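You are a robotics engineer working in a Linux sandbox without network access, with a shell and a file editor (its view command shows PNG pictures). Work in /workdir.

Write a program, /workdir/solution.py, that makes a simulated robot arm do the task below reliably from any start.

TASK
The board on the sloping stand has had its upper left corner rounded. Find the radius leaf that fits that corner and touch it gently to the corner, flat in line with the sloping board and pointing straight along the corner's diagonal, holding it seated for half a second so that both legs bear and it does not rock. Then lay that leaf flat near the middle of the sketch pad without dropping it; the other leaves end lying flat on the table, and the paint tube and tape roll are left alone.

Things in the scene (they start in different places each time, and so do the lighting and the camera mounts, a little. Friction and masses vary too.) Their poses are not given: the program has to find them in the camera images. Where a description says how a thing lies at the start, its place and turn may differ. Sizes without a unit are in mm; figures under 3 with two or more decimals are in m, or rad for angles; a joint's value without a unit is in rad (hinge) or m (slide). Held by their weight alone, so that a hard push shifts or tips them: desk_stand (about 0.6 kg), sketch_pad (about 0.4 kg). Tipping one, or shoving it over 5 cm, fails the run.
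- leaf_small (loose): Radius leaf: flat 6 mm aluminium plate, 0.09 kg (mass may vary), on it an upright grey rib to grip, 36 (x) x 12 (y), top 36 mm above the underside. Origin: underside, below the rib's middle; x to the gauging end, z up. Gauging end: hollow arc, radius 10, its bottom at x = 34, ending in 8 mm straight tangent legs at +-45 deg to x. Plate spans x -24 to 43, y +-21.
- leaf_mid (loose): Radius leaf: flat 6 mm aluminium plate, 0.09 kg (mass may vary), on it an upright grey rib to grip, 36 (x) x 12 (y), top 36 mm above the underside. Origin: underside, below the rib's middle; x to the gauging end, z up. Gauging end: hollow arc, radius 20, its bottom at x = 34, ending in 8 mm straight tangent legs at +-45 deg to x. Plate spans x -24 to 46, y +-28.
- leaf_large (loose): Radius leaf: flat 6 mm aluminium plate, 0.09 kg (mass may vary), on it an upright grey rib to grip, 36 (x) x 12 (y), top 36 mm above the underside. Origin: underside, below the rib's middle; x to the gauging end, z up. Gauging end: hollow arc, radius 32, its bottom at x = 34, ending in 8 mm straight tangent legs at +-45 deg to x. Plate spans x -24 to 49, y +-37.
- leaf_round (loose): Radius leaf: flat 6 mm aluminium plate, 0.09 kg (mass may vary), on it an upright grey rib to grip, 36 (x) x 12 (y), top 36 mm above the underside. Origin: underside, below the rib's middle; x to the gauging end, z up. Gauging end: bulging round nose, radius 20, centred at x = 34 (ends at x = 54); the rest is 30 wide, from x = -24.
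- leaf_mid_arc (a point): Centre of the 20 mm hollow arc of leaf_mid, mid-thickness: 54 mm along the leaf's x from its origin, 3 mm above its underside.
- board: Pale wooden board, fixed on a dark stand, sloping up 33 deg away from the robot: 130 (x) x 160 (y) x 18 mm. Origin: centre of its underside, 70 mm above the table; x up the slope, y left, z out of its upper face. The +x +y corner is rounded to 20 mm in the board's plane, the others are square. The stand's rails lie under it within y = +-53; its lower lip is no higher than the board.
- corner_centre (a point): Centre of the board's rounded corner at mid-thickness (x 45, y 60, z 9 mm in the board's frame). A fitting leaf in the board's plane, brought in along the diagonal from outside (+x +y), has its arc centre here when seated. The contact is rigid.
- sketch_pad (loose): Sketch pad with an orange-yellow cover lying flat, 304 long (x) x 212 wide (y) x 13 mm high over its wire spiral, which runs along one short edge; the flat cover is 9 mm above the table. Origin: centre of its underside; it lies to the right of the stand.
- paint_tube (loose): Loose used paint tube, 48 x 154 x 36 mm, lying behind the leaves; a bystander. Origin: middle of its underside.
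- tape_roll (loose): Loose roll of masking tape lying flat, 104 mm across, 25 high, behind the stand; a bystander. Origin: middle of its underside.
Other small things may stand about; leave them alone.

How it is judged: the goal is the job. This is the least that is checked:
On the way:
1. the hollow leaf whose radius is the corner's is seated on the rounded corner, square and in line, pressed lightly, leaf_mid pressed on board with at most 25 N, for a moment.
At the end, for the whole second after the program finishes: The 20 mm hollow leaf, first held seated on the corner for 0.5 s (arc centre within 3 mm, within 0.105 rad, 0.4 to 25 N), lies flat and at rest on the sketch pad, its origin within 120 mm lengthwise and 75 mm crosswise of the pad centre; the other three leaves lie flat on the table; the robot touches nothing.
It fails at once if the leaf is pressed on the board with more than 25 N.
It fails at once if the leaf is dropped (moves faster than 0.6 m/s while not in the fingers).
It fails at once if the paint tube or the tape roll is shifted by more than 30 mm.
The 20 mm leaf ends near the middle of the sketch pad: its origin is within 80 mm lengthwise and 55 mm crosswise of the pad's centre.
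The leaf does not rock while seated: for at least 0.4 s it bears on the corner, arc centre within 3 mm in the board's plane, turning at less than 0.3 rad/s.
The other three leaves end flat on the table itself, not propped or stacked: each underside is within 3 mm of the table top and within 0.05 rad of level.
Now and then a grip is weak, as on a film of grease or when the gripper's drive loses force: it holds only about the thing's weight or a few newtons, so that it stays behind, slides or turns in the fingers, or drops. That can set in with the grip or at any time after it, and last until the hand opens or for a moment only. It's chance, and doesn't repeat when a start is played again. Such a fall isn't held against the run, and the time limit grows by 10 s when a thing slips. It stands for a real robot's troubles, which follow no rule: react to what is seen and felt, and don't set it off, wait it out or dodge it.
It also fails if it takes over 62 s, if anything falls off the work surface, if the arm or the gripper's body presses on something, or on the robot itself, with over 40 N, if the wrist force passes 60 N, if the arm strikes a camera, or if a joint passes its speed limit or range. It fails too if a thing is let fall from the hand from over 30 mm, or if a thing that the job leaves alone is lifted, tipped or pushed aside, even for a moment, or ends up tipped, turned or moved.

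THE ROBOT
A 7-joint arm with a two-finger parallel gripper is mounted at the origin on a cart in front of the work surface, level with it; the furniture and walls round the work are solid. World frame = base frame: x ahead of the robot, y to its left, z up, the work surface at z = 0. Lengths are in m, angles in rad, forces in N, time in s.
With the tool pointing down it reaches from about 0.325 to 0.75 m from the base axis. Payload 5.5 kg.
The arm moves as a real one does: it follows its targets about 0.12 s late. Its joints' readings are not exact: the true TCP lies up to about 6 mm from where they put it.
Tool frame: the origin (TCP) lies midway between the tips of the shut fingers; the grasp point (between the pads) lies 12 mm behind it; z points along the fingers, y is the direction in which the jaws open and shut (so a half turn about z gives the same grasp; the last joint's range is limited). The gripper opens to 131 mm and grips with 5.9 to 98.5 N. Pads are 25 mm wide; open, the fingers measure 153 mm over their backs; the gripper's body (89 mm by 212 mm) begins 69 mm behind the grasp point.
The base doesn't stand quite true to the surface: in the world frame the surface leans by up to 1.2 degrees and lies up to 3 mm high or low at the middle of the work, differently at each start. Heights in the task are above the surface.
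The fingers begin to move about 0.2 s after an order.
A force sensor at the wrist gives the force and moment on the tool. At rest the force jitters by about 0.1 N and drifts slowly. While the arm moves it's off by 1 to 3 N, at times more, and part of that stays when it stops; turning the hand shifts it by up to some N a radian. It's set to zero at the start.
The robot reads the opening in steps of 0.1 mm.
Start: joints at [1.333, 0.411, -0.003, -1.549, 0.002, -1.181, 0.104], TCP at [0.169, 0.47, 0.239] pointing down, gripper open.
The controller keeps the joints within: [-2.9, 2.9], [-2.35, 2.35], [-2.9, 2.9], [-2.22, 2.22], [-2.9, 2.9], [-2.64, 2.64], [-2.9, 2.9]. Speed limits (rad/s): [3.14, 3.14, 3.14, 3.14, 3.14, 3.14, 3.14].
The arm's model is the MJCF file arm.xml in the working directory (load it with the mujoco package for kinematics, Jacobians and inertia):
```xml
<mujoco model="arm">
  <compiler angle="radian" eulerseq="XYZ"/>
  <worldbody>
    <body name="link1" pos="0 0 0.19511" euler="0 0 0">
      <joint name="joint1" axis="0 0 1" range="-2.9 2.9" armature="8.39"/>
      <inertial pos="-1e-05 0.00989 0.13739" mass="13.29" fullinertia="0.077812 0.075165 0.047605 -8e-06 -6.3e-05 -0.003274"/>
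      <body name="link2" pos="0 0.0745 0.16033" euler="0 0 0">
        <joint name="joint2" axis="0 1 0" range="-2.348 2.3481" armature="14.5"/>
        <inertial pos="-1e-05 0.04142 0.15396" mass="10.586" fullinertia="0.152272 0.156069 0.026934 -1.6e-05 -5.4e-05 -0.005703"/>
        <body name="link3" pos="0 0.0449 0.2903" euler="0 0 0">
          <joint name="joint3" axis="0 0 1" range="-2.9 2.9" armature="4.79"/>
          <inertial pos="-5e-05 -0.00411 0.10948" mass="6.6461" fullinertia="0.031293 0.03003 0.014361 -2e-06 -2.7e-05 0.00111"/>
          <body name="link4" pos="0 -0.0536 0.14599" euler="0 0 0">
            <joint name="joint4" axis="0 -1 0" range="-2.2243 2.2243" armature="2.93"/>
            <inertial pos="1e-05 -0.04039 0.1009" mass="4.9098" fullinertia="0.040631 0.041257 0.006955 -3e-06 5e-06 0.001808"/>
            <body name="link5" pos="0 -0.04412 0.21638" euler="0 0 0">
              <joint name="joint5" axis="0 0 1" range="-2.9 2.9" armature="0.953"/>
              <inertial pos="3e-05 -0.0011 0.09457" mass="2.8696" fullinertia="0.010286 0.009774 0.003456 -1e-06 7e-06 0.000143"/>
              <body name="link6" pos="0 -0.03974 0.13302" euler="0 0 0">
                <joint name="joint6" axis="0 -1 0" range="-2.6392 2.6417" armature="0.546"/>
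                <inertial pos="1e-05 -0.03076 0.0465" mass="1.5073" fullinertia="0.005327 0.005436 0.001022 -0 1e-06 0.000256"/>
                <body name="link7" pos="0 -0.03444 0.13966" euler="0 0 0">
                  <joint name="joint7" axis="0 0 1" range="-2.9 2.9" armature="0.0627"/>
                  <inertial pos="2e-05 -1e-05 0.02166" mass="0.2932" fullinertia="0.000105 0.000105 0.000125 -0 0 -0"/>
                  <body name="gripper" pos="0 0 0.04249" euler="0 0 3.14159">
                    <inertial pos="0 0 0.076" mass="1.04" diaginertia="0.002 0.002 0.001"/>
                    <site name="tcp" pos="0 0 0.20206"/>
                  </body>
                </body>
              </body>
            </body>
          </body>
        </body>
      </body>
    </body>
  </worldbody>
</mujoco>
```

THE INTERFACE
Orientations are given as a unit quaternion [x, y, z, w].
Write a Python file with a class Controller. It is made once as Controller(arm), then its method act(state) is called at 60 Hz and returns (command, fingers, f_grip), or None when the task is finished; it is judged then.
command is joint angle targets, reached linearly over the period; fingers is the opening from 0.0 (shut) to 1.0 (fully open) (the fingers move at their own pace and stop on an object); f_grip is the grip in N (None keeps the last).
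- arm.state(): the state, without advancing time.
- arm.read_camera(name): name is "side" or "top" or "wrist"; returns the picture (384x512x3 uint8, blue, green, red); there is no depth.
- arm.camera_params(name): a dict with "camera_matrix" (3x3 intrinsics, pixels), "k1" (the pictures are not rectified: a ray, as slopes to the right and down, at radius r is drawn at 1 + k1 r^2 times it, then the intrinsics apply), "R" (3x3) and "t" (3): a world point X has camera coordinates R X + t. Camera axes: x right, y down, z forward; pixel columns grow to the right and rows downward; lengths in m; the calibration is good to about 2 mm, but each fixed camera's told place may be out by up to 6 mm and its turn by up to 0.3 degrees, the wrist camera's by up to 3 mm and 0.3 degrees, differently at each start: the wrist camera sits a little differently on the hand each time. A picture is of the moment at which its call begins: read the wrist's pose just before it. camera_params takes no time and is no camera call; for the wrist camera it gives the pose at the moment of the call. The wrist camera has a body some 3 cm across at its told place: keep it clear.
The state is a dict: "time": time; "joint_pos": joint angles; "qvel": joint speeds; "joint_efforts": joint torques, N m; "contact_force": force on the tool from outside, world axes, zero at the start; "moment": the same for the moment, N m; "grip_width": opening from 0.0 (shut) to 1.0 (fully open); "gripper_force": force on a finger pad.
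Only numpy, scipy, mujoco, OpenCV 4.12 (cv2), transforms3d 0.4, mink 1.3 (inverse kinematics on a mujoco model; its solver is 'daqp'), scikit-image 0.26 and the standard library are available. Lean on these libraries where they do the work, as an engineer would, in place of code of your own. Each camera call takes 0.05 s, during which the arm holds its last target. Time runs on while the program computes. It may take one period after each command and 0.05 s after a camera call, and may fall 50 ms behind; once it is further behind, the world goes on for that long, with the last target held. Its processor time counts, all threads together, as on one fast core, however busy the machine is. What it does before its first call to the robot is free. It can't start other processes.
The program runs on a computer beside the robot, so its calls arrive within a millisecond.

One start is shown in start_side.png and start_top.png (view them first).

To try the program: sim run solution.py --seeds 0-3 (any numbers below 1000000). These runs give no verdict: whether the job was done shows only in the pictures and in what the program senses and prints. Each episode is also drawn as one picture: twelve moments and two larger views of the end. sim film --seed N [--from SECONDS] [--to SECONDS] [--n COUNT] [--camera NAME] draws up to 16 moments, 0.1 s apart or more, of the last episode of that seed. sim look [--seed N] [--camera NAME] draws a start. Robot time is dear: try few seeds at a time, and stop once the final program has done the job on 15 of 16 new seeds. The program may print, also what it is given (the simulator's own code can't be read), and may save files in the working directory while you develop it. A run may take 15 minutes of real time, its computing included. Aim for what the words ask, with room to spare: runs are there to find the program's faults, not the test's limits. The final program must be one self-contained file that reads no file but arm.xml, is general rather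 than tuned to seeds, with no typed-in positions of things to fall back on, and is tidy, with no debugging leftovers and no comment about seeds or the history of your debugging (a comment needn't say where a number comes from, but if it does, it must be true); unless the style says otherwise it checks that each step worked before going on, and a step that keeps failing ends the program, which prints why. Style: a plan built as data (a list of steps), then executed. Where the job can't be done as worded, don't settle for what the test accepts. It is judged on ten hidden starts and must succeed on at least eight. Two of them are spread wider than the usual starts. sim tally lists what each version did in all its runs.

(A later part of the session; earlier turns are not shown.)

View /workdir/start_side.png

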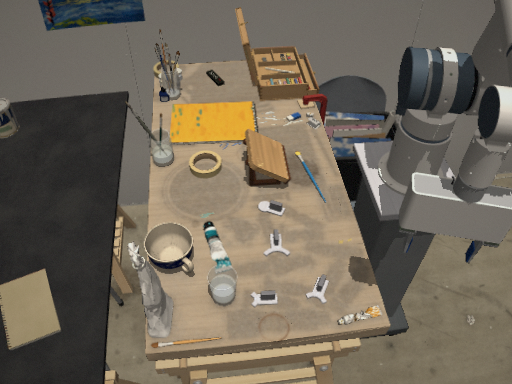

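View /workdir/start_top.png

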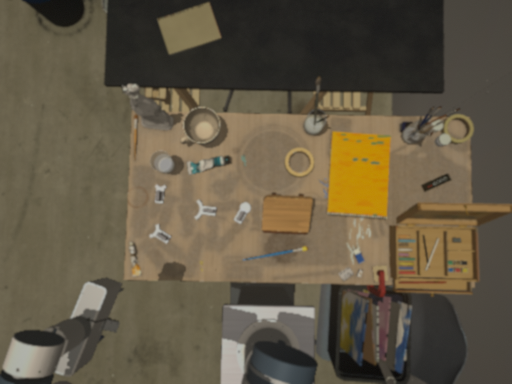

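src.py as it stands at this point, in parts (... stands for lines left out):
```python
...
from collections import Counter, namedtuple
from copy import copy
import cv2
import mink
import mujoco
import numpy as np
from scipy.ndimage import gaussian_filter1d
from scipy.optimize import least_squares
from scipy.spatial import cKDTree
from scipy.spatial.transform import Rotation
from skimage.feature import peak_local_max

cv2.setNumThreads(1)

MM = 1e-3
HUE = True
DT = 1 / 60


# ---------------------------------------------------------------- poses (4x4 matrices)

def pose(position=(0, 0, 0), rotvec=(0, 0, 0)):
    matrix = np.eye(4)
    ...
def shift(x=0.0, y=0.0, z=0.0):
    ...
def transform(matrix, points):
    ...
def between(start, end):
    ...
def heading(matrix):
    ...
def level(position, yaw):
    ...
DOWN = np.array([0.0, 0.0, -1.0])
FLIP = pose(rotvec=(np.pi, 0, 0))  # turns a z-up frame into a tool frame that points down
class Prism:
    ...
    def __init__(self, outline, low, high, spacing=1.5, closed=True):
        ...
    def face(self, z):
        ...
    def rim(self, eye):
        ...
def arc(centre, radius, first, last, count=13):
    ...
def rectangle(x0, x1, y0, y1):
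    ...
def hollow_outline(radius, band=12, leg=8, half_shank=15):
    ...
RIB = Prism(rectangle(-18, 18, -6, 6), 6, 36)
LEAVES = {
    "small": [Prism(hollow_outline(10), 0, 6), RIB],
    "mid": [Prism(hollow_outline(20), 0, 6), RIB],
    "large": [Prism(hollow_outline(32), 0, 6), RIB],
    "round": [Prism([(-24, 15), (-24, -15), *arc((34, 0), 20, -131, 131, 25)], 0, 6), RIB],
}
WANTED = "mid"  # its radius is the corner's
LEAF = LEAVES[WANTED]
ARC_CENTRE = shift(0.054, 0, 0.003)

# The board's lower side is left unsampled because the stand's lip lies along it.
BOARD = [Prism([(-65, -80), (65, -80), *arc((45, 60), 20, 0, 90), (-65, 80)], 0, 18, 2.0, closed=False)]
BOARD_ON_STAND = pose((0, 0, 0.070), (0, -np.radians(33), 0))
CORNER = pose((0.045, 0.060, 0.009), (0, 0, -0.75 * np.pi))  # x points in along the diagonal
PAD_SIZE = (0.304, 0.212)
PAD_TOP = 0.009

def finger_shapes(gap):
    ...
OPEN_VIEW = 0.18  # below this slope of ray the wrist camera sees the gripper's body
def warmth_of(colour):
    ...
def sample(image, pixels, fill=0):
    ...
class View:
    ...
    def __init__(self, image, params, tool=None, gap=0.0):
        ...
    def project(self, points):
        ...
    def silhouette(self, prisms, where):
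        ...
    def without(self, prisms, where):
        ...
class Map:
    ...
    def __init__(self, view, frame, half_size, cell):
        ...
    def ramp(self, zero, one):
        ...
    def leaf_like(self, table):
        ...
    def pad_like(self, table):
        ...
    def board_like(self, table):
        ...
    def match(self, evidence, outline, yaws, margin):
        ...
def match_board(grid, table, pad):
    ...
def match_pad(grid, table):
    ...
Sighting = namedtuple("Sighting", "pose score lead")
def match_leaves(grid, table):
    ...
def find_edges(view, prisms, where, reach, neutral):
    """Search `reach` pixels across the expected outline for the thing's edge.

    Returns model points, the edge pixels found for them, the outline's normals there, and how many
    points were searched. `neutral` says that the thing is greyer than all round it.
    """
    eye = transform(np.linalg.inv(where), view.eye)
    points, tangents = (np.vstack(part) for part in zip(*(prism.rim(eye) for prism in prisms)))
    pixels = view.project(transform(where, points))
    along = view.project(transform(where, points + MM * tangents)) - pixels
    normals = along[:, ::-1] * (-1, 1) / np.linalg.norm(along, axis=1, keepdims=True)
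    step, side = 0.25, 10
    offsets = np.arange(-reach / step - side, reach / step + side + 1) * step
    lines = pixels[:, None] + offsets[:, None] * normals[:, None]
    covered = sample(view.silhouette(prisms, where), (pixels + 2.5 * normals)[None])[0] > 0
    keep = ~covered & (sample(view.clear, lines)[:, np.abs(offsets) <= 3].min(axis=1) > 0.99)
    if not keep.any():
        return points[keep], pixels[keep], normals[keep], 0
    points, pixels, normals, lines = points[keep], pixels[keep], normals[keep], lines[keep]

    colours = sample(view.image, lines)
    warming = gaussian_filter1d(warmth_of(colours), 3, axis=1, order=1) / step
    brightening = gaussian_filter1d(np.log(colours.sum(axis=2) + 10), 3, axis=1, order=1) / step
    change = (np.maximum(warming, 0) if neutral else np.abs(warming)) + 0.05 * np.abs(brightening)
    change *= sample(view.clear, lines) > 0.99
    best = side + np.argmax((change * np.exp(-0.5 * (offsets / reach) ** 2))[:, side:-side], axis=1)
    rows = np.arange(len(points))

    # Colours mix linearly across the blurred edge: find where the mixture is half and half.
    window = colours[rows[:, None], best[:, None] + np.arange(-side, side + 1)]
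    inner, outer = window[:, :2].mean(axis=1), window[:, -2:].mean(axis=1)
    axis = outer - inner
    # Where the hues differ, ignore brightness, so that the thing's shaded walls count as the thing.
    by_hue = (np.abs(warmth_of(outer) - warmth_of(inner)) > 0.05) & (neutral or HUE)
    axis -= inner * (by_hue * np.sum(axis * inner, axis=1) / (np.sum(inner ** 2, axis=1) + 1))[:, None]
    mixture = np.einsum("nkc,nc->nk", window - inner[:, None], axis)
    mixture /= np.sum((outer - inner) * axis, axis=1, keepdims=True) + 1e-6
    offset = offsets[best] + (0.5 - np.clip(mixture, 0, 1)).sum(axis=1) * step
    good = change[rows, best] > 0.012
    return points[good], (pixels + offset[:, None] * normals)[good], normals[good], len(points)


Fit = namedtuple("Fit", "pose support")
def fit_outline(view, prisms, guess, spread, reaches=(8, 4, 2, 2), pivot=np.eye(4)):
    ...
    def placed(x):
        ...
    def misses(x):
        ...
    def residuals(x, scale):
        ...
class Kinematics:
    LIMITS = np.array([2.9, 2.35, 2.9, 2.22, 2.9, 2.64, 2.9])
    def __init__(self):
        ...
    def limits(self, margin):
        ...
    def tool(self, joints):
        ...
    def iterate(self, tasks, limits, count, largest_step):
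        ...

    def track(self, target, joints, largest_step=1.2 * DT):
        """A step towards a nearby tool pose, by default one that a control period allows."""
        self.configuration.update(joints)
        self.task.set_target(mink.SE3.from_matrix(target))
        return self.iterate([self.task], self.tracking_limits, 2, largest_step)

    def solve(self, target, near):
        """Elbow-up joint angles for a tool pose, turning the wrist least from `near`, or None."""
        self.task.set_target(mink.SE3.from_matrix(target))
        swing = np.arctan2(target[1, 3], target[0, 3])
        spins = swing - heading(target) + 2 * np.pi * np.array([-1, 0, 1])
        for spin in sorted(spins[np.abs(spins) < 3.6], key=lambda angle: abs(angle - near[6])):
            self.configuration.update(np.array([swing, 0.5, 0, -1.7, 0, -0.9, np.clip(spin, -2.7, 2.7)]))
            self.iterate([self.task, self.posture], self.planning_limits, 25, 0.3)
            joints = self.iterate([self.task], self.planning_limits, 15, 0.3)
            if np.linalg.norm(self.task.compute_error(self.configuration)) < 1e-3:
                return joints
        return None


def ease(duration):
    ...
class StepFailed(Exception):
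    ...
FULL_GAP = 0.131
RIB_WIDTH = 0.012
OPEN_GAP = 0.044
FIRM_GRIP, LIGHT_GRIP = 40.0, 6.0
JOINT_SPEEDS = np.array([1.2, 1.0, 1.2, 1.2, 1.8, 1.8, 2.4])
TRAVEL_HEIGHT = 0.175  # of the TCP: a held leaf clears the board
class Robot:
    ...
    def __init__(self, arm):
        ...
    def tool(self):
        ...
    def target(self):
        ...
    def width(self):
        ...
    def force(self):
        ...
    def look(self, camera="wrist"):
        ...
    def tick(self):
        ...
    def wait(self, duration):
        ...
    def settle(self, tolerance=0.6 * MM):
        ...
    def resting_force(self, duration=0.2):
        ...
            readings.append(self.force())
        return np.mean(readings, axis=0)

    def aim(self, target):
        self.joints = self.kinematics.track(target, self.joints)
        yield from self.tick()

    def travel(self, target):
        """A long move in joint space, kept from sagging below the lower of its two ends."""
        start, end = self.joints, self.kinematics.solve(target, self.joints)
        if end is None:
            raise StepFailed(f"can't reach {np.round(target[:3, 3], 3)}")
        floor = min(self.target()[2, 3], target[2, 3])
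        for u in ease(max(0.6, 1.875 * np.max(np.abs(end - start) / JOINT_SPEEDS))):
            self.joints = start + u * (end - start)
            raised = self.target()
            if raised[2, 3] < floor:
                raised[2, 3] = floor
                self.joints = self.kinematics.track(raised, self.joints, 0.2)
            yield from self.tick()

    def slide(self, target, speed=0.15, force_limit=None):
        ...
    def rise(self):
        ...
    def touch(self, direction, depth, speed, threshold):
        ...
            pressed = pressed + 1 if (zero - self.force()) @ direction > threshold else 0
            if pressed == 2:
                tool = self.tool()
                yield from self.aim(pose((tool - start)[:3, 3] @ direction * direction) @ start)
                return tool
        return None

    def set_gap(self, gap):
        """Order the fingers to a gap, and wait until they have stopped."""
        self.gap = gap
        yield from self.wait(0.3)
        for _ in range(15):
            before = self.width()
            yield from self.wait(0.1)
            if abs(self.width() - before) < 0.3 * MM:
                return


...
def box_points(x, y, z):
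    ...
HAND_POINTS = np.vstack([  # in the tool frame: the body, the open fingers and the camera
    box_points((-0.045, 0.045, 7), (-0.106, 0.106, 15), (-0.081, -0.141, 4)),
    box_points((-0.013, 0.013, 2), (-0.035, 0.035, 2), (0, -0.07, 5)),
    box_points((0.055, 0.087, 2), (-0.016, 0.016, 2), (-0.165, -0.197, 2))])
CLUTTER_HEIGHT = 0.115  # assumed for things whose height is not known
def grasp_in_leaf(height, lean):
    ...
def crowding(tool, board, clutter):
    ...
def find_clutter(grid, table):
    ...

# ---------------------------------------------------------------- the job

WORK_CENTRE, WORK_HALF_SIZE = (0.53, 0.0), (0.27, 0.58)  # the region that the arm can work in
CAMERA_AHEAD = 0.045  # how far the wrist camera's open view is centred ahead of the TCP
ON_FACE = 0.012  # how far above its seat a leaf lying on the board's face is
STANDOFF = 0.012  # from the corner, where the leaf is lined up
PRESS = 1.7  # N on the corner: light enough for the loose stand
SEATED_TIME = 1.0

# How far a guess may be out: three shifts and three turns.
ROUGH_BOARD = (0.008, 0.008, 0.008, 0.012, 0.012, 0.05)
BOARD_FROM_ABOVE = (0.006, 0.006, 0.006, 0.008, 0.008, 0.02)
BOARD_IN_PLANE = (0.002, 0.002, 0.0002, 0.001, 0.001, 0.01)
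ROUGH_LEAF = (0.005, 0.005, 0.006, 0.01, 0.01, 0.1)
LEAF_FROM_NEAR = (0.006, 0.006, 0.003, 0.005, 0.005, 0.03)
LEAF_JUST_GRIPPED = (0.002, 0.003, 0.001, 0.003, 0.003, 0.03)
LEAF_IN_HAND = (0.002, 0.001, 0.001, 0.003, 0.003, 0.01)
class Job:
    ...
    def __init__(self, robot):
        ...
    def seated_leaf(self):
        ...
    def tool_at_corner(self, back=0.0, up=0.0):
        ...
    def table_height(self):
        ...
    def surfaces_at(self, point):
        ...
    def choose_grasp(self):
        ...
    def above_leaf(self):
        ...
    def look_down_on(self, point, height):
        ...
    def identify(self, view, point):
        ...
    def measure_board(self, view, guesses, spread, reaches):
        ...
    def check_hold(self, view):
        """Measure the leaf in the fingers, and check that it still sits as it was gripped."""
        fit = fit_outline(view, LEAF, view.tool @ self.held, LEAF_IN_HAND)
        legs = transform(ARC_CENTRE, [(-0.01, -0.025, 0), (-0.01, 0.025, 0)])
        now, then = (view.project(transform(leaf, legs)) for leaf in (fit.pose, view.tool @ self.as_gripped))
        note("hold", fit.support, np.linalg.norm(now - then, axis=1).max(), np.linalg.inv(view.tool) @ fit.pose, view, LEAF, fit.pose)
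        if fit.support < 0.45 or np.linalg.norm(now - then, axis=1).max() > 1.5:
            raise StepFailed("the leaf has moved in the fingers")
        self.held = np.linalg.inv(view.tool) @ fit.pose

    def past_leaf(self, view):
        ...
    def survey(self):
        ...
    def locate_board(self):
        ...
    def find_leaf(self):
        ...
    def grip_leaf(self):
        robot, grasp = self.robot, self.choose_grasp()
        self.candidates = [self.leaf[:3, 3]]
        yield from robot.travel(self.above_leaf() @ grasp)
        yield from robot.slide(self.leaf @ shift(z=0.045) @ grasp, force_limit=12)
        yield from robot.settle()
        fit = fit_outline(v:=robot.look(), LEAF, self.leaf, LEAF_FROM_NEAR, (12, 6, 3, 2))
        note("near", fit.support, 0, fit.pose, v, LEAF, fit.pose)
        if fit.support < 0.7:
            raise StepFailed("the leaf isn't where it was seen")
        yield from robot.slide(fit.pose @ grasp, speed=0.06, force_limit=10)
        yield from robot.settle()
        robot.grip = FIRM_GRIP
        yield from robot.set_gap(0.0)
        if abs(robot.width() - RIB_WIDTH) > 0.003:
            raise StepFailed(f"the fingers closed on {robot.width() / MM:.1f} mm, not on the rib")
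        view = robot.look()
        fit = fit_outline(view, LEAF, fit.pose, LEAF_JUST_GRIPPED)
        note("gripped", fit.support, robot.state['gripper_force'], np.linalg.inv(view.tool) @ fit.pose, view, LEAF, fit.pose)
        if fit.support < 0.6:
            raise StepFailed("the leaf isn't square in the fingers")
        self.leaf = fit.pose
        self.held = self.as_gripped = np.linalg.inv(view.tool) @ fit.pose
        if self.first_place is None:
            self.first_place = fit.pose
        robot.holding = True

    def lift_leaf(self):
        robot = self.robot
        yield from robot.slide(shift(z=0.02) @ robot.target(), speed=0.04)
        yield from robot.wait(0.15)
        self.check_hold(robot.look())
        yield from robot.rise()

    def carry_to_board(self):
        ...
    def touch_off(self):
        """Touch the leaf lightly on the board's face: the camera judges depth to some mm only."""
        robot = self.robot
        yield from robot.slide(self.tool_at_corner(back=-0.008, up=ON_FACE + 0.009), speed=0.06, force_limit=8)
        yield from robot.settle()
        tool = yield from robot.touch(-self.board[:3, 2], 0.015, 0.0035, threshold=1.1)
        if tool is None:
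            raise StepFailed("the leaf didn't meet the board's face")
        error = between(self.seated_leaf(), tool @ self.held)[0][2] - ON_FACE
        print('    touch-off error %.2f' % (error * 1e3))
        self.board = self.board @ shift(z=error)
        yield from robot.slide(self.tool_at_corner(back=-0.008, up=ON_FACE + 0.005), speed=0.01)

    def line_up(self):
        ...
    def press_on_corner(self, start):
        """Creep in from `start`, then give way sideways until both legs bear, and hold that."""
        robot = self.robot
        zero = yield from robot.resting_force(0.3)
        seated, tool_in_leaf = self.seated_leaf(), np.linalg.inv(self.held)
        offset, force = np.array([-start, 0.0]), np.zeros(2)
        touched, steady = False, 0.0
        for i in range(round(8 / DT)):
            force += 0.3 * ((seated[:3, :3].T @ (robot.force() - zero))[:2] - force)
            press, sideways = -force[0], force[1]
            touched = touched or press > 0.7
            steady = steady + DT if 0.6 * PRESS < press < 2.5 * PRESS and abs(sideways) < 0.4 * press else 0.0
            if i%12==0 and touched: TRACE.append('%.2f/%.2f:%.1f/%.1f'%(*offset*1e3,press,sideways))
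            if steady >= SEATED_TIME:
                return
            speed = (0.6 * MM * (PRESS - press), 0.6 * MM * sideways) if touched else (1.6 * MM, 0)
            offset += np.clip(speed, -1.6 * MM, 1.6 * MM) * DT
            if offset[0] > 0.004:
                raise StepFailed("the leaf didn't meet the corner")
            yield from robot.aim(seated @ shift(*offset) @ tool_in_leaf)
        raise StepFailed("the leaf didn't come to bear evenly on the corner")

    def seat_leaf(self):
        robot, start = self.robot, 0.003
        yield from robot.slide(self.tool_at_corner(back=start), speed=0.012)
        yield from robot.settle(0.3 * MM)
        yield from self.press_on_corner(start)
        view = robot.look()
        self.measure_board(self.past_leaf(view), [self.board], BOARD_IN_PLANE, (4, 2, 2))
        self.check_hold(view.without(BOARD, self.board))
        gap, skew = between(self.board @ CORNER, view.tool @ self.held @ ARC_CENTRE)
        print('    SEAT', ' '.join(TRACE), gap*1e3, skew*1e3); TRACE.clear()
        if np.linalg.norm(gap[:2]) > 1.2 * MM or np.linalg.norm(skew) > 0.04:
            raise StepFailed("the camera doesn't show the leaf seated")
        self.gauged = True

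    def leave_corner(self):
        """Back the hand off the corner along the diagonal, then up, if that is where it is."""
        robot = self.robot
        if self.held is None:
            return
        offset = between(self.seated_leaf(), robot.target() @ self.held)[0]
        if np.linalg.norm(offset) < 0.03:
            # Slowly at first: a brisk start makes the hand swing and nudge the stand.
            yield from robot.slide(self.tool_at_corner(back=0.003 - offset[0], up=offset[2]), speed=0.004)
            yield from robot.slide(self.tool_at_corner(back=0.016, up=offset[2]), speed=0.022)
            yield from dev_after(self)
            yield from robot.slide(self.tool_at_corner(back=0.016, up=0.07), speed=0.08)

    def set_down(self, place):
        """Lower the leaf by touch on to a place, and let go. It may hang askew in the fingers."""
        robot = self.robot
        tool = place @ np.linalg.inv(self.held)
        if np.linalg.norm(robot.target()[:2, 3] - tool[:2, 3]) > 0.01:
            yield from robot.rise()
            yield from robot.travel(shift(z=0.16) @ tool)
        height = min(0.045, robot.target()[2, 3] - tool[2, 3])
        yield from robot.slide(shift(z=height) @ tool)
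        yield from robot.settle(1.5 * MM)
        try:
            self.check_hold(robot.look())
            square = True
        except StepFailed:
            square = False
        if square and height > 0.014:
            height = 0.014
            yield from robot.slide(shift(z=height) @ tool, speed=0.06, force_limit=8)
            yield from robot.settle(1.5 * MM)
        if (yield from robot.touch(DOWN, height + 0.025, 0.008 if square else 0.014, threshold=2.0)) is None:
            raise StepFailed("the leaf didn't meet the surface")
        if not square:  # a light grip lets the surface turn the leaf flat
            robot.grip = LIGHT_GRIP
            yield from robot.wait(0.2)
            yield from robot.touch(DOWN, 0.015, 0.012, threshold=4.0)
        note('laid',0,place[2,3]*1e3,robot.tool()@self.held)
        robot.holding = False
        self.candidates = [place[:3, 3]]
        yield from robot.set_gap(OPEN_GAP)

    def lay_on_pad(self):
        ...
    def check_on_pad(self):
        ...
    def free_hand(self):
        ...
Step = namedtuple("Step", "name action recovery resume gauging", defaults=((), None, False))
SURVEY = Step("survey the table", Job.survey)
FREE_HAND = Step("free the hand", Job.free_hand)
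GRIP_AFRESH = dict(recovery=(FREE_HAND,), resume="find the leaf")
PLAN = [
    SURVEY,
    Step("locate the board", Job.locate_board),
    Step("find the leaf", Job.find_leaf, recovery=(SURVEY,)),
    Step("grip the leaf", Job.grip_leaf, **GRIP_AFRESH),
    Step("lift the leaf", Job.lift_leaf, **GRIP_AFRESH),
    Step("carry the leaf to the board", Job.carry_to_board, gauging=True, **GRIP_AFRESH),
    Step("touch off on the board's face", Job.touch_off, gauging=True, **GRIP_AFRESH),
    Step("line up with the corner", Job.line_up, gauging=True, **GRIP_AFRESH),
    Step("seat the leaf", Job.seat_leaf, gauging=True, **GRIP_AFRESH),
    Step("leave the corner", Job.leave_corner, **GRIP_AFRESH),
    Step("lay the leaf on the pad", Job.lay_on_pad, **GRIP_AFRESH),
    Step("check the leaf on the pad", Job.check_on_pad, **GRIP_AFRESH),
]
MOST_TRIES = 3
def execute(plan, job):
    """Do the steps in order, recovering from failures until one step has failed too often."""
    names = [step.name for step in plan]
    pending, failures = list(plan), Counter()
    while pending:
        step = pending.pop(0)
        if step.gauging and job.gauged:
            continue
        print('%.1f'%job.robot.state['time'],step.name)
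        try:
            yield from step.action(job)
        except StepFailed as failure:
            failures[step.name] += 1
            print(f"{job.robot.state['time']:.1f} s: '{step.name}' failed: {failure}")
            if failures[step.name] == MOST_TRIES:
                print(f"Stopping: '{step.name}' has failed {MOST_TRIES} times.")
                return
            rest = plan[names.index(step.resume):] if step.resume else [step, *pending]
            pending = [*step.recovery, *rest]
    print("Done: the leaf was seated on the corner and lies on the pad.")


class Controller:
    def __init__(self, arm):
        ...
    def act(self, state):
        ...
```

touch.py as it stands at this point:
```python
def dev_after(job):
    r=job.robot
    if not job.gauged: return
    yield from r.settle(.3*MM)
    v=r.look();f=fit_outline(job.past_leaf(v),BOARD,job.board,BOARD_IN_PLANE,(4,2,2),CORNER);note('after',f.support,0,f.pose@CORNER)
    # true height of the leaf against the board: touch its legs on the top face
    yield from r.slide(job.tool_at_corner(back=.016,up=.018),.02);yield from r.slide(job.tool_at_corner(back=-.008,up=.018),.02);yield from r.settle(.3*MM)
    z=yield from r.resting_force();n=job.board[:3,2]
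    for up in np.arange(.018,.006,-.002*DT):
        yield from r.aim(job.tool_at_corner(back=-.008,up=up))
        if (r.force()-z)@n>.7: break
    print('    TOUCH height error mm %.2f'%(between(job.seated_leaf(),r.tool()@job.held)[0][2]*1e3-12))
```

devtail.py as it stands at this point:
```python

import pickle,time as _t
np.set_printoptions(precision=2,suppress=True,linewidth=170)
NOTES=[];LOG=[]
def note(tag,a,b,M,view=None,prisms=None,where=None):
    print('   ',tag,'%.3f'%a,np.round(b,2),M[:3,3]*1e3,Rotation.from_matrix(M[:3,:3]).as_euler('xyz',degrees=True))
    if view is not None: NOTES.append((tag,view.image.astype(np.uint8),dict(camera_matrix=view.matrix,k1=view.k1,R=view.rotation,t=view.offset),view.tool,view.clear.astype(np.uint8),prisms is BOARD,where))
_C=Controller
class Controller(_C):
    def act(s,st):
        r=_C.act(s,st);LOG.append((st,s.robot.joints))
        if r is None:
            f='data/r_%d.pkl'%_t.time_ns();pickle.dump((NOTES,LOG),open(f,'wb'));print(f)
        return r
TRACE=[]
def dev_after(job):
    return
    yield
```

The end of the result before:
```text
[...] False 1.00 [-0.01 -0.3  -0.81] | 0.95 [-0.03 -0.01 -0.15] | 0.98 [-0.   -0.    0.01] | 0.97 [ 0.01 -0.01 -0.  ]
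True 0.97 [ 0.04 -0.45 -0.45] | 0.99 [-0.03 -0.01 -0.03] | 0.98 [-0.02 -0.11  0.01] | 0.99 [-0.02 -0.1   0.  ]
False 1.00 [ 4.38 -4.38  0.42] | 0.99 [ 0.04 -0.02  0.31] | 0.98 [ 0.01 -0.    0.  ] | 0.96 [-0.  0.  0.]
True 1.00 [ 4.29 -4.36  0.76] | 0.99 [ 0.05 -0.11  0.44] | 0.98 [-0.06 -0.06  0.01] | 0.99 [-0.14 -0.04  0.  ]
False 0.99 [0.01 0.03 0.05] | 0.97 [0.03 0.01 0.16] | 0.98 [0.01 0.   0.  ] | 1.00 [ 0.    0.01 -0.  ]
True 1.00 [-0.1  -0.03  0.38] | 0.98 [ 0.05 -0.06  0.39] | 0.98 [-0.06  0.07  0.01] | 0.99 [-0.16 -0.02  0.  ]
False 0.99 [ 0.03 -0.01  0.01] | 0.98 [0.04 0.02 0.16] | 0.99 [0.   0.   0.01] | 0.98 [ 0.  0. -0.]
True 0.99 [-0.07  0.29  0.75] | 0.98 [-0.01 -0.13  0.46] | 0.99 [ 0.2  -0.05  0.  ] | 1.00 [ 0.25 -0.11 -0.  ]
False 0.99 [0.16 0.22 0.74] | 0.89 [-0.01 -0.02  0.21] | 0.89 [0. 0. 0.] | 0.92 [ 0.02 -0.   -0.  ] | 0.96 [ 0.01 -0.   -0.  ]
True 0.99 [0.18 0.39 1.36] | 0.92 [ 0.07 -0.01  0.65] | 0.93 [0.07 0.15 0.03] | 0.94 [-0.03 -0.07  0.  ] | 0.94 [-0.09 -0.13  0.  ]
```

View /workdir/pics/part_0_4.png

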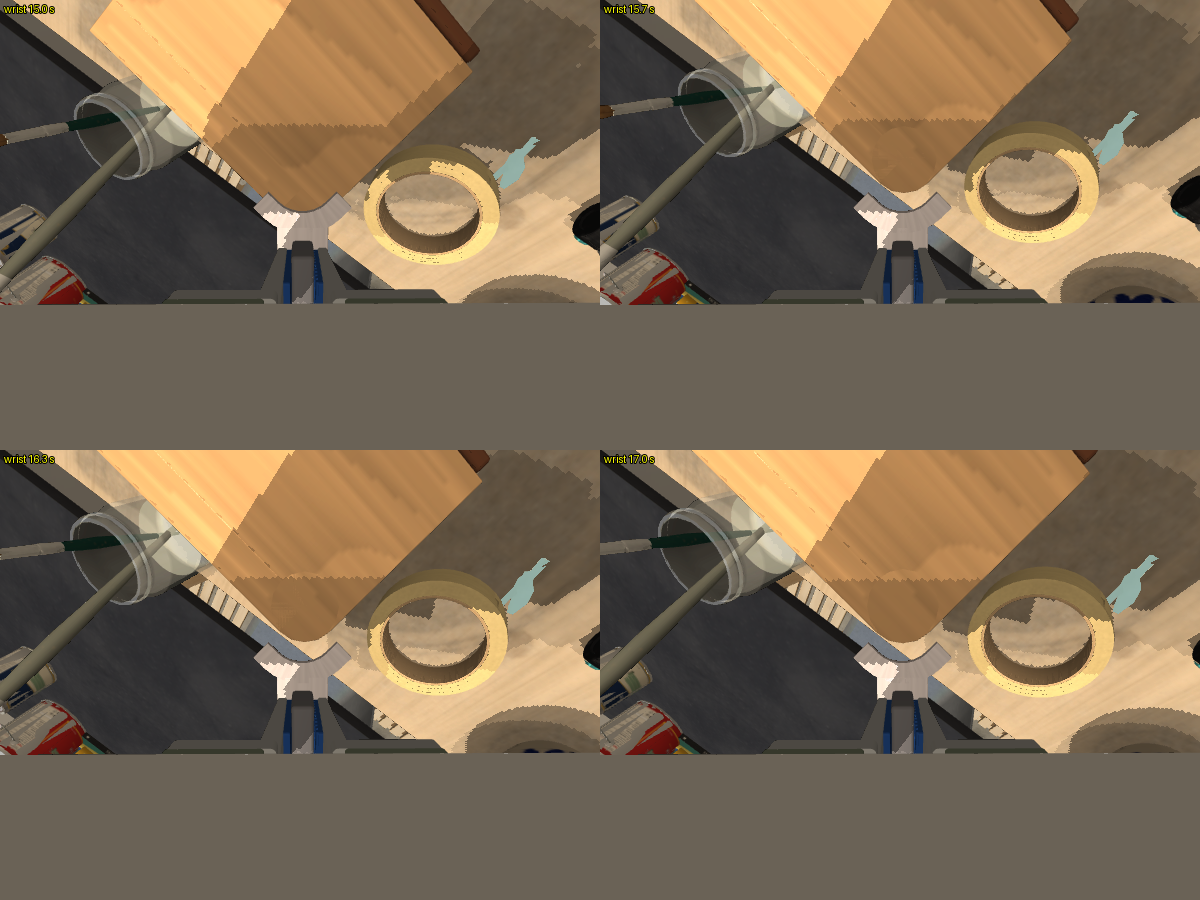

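```bash
cd /workdir; python - <<'E'
s=open('src.py').read()
def rep(a,b):
    global s
    assert s.count(a)==1,(s.count(a),a); s=s.replace(a,b)
rep("HUE = True\n","")
rep("(np.abs(warmth_of(outer) - warmth_of(inner)) > 0.05) & (neutral or HUE)","np.abs(warmth_of(outer) - warmth_of(inner)) > 0.05")
rep("`neutral` says that the thing is greyer than all round it.","`neutral` says that the thing is grey, so that warmth can only rise outwards.")
rep('''    def solve(self, target, near):''','''    def nudge(self, joints, point, step):
        """The least joint motion that moves a point of the hand by a small step, whatever its turn."""
        self.tool(joints)
        mujoco.mj_comPos(self.model, self.data)
        jacobian = np.zeros((3, 7))
        mujoco.mj_jac(self.model, self.data, jacobian, None, point, self.model.body("gripper").id)
        return np.clip(joints + np.linalg.pinv(jacobian) @ step, 0.02 - self.LIMITS, self.LIMITS - 0.02)

    def solve(self, target, near):''')
rep('''    def travel(self, target):''','''    def creep(self, point_in_tool, velocity):
        """One period of slow motion in contact.

        The hand's turn is left free: holding it would have the wrist work against the big joints,
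        which stick for longer, so that each reversal would begin with a push the wrong way.
        """
        self.joints = self.kinematics.nudge(self.joints, transform(self.target(), point_in_tool), velocity * DT)
        yield from self.tick()

    def travel(self, target):''')
rep("        seated, tool_in_leaf = self.seated_leaf(), np.linalg.inv(self.held)\n        offset, force = np.array([-start, 0.0]), np.zeros(2)","        axes = self.seated_leaf()[:3, :2]\n        advance, force = -start, np.zeros(2)")
rep("((seated[:3, :3].T @ (robot.force() - zero))[:2] - force)","((robot.force() - zero) @ axes - force)")
rep("'%.2f/%.2f:%.1f/%.1f'%(*offset*1e3,","'%.2f:%.1f/%.1f'%(advance*1e3,")
rep('''            offset += np.clip(speed, -1.6 * MM, 1.6 * MM) * DT
            if offset[0] > 0.004:''','''            advance += speed[0] * DT
            if advance > 0.004:''')
rep("yield from robot.aim(seated @ shift(*offset) @ tool_in_leaf)","yield from robot.creep(transform(self.held, ARC_BOTTOM), axes @ speed)")
rep("            speed = (0.6 * MM * (PRESS - press), 0.6 * MM * sideways) if touched else (1.6 * MM, 0)\n","            speed = MM * (np.clip([0.6 * (PRESS - press), 0.6 * sideways], -2, 2) if touched else np.array([1.6, 0]))\n")
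rep("ARC_CENTRE = shift(0.054, 0, 0.003)\n","ARC_CENTRE = shift(0.054, 0, 0.003)\nARC_BOTTOM = (0.034, 0, 0.003)\n")
rep('''            # Slowly at first: a brisk start makes the hand swing and nudge the stand.
            yield from robot.slide(self.tool_at_corner(back=0.003 - offset[0], up=offset[2]), speed=0.004)
''','''            for _ in range(round(0.6 / DT)):
                yield from robot.creep(transform(self.held, ARC_BOTTOM), -0.008 * self.seated_leaf()[:3, 0])
''')
rep("PRESS = 1.7  # N on the corner: light enough for the loose stand","PRESS = 1.5  # N on the corner: not much more would slide the loose stand")
rep("if np.linalg.norm(gap[:2]) > 1.2 * MM or np.linalg.norm(skew) > 0.04:","if abs(gap[0]) > 2 * MM or abs(gap[1]) > MM or np.linalg.norm(skew) > 0.05:")
rep("fit.support < 0.45 or","fit.support < 0.4 or")
rep('''    def set_gap(self, gap):''','''    def check_grip_force(self):
        if self.state["gripper_force"] < 0.6 * self.grip:
            raise StepFailed(f"the grip has weakened to {self.state['gripper_force']:.1f} N")

    def set_gap(self, gap):''')
rep('''not on the rib")\n''','''not on the rib")\n        robot.check_grip_force()\n''')
rep("        self.check_hold(robot.look())\n        yield from robot.rise()","        self.check_hold(robot.look())\n        robot.check_grip_force()\n        yield from robot.rise()")
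rep('''        yield from robot.settle()
        tool = yield from robot.touch(''','''        yield from robot.settle()
        robot.check_grip_force()
        tool = yield from robot.touch(''')
rep("ON_FACE + 0.009), speed=0.06","ON_FACE + 0.009), speed=0.06")
open('src.py','w').write(s)
t=open('touch.py').read();t=t[:t.index("    # true height")].replace("note('after',f.support,0,f.pose@CORNER)","print('    board moved',between(job.board@CORNER,f.pose@CORNER)[0]*1e3)");open('after.py','w').write(t)
d=open('devtail.py').read().replace("    print('   ',tag","    if tag in('grasp','laid') or a<.85 or tag=='hold' and b>.7: print('   ',tag");open('devtail.py','w').write(d)
E
sed -i "s/^        print('%.1f'%job.robot.state\['time'\],step.name)/        STEPS.append('%.1f'%job.robot.state['time'])/" src.py
sed -i "s/print(f)$/print(f,' '.join(STEPS),'minforce',min([l[0]['gripper_force'] for l in LOG if 11<l[0]['grip_width']*131<12.3 and l[0]['gripper_force']>0]+[99]))/; \$a STEPS=[]" devtail.py
cat src.py devtail.py after.py > dev.py; sim run dev.py --seeds 4-7
```

```text
seed 4: ran (35.02 s, 0.35 s of it while the program computed)
  peaks (forces smoothed over 0.04 s; joint_speed as a share of its limit): {'wrist_N': 4.16, 'joint_speed': 0.75}
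  printed:
        grasp 0.013 0.0 [ 3. -0. 15.] [180.   0.   0.]
        touch-off error 2.24
        hold 0.634 0.3 [-2.42 -0.61 13.75] [179.98   0.02  -0.21]
        SEAT -0.02:1.4/0.8 -0.03:1.7/1.1 -0.06:1.8/1.2 -0.10:1.8/1.1 -0.08:0.8/0.8 -0.01:1.1/0.1 0.01:1.5/-0.4 0.01:1.5/-0.5 0.01:1.6/-0.5 0.01:1.0/-0.7 0.09:0.8/-0.6 0.17:0.8/-0.6 0.26:0.8/-0.6 0.34:0.8/-0.6 0.43:0.8/-0.6 0.52:0.8/-0.6 0.60:1.4/-0.3 0.58:1.8/-0.2 0.53:2.0/-0.0 0.46:2.1/-0.0 0.37:2.2/-0.2 [-0.29  0.22  0.1 ] [ 0.02 -5.52 -3.78]
        board moved [-0.01 -0.36  0.01]
        laid 0.000 9.73 [ 559.54 -304.42   13.08] [ -0.01  -0.07 -93.12]
    Done: the leaf was seated on the corner and lies on the pad.
    data/r_1799218224009540960.pkl 0.0 0.0 2.2 3.5 8.3 10.0 11.5 15.3 16.9 24.4 27.1 32.6 minforce 39.94281828403473
seed 5: ran (34.06 s, 0.39 s of it while the program computed)
  peaks (forces smoothed over 0.04 s; joint_speed as a share of its limit): {'wrist_N': 5.6, 'joint_speed': 0.75}
  printed:
        grasp 0.013 0.0 [ 3. -0. 15.] [180.   0.   0.]
        touch-off error -0.57
        SEAT 0.52:0.7/0.5 0.58:1.3/0.8 0.61:1.3/1.0 0.63:1.3/1.0 0.67:1.2/0.4 0.69:1.4/-0.2 0.72:1.1/-0.4 0.76:1.1/-0.5 0.81:1.1/-0.5 0.85:1.1/-0.5 0.87:2.0/-0.2 0.80:1.9/0.1 0.76:1.8/0.1 0.71:1.9/0.2 0.67:1.8/0.3 [0.1  0.14 0.08] [ 0.16 -6.07 -4.93]
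        board moved [-0.03 -0.46  0.01]
        laid 0.000 4.08 [ 558.48 -203.13    4.76] [ -0.    -0.02 -94.57]
    Done: the leaf was seated on the corner and lies on the pad.
    data/r_1799218224530957739.pkl 0.0 0.0 2.0 3.4 6.9 8.6 10.7 15.3 16.9 23.3 25.5 31.6 minforce 39.82362627983093
seed 6: ran (45.42 s, 0.63 s of it while the program computed)
  peaks (forces smoothed over 0.04 s; joint_speed as a share of its limit): {'wrist_N': 5.79, 'joint_speed': 0.77}
  printed:
        grasp 0.013 0.0 [ 3. -0. 15.] [180.   0.   0.]
    9.0 s: 'lift the leaf' failed: the grip has weakened to 14.3 N
        laid 0.000 7.82 [342.58 249.58   8.72] [  0.08  -0.27 111.9 ]
        grasp 0.013 0.0 [ 3. -0. 15.] [180.   0.   0.]
        touch-off error 2.85
        SEAT 0.82:0.8/0.3 0.88:1.4/0.2 0.84:2.1/0.3 0.77:2.2/0.4 0.68:2.1/0.6 0.61:2.0/0.6 [-0.34  0.22  0.31] [-0.33 -5.69 -1.32]
        board moved [ 0.01 -0.38  0.01]
        laid 0.000 13.87 [ 551.63 -293.79   15.03] [ -0.01  -0.04 -91.02]
    Done: the leaf was seated on the corner and lies on the pad.
    data/r_1799218245595731708.pkl 0.0 0.0 2.4 4.0 8.3 9.0 13.2 15.6 19.4 21.0 24.1 27.9 29.6 34.3 36.6 42.9 minforce 14.287827908992767
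seed 7: ran (34.48 s, 0.35 s of it while the program computed)
  peaks (forces smoothed over 0.04 s; joint_speed as a share of its limit): {'wrist_N': 5.28, 'joint_speed': 0.76}
  printed:
        grasp 0.013 0.0 [ 3. -0. 15.] [180.   0.   0.]
        touch-off error 1.46
        hold 0.817 0.22 [-2.93 -1.51 14.65] [179.99  -0.03  -0.19]
        SEAT 0.01:1.1/0.7 0.07:1.1/0.8 0.11:1.1/0.7 0.15:1.2/0.9 0.18:1.2/0.8 0.21:1.4/0.5 0.23:1.4/-0.4 0.27:1.0/-0.5 0.33:1.0/-0.6 0.40:0.8/-0.5 0.48:0.9/-0.5 0.54:1.3/-0.3 0.56:1.3/-0.2 0.58:1.4/-0.2 0.60:1.4/-0.2 0.62:1.4/-0.2 [-0.2   0.16 -0.21] [-0.04 -5.09 -4.16]
        board moved [ 0.29 -0.16  0.01]
        laid 0.000 11.59 [ 551.3  -210.03    8.64] [  0.    -0.03 -86.91]
    Done: the leaf was seated on the corner and lies on the pad.
    data/r_1799218225129680035.pkl 0.0 0.0 2.2 3.5 6.9 8.6 10.9 14.9 16.6 23.0 25.7 32.0 minforce 39.881245493888855
seed 4 drawn, picture: /workdir/pics/film_20_4.png
seed 5 drawn, picture: /workdir/pics/film_20_5.png
seed 6 drawn, picture: /workdir/pics/film_20_6.png
seed 7 drawn, picture: /workdir/pics/film_20_7.png
4 run
```

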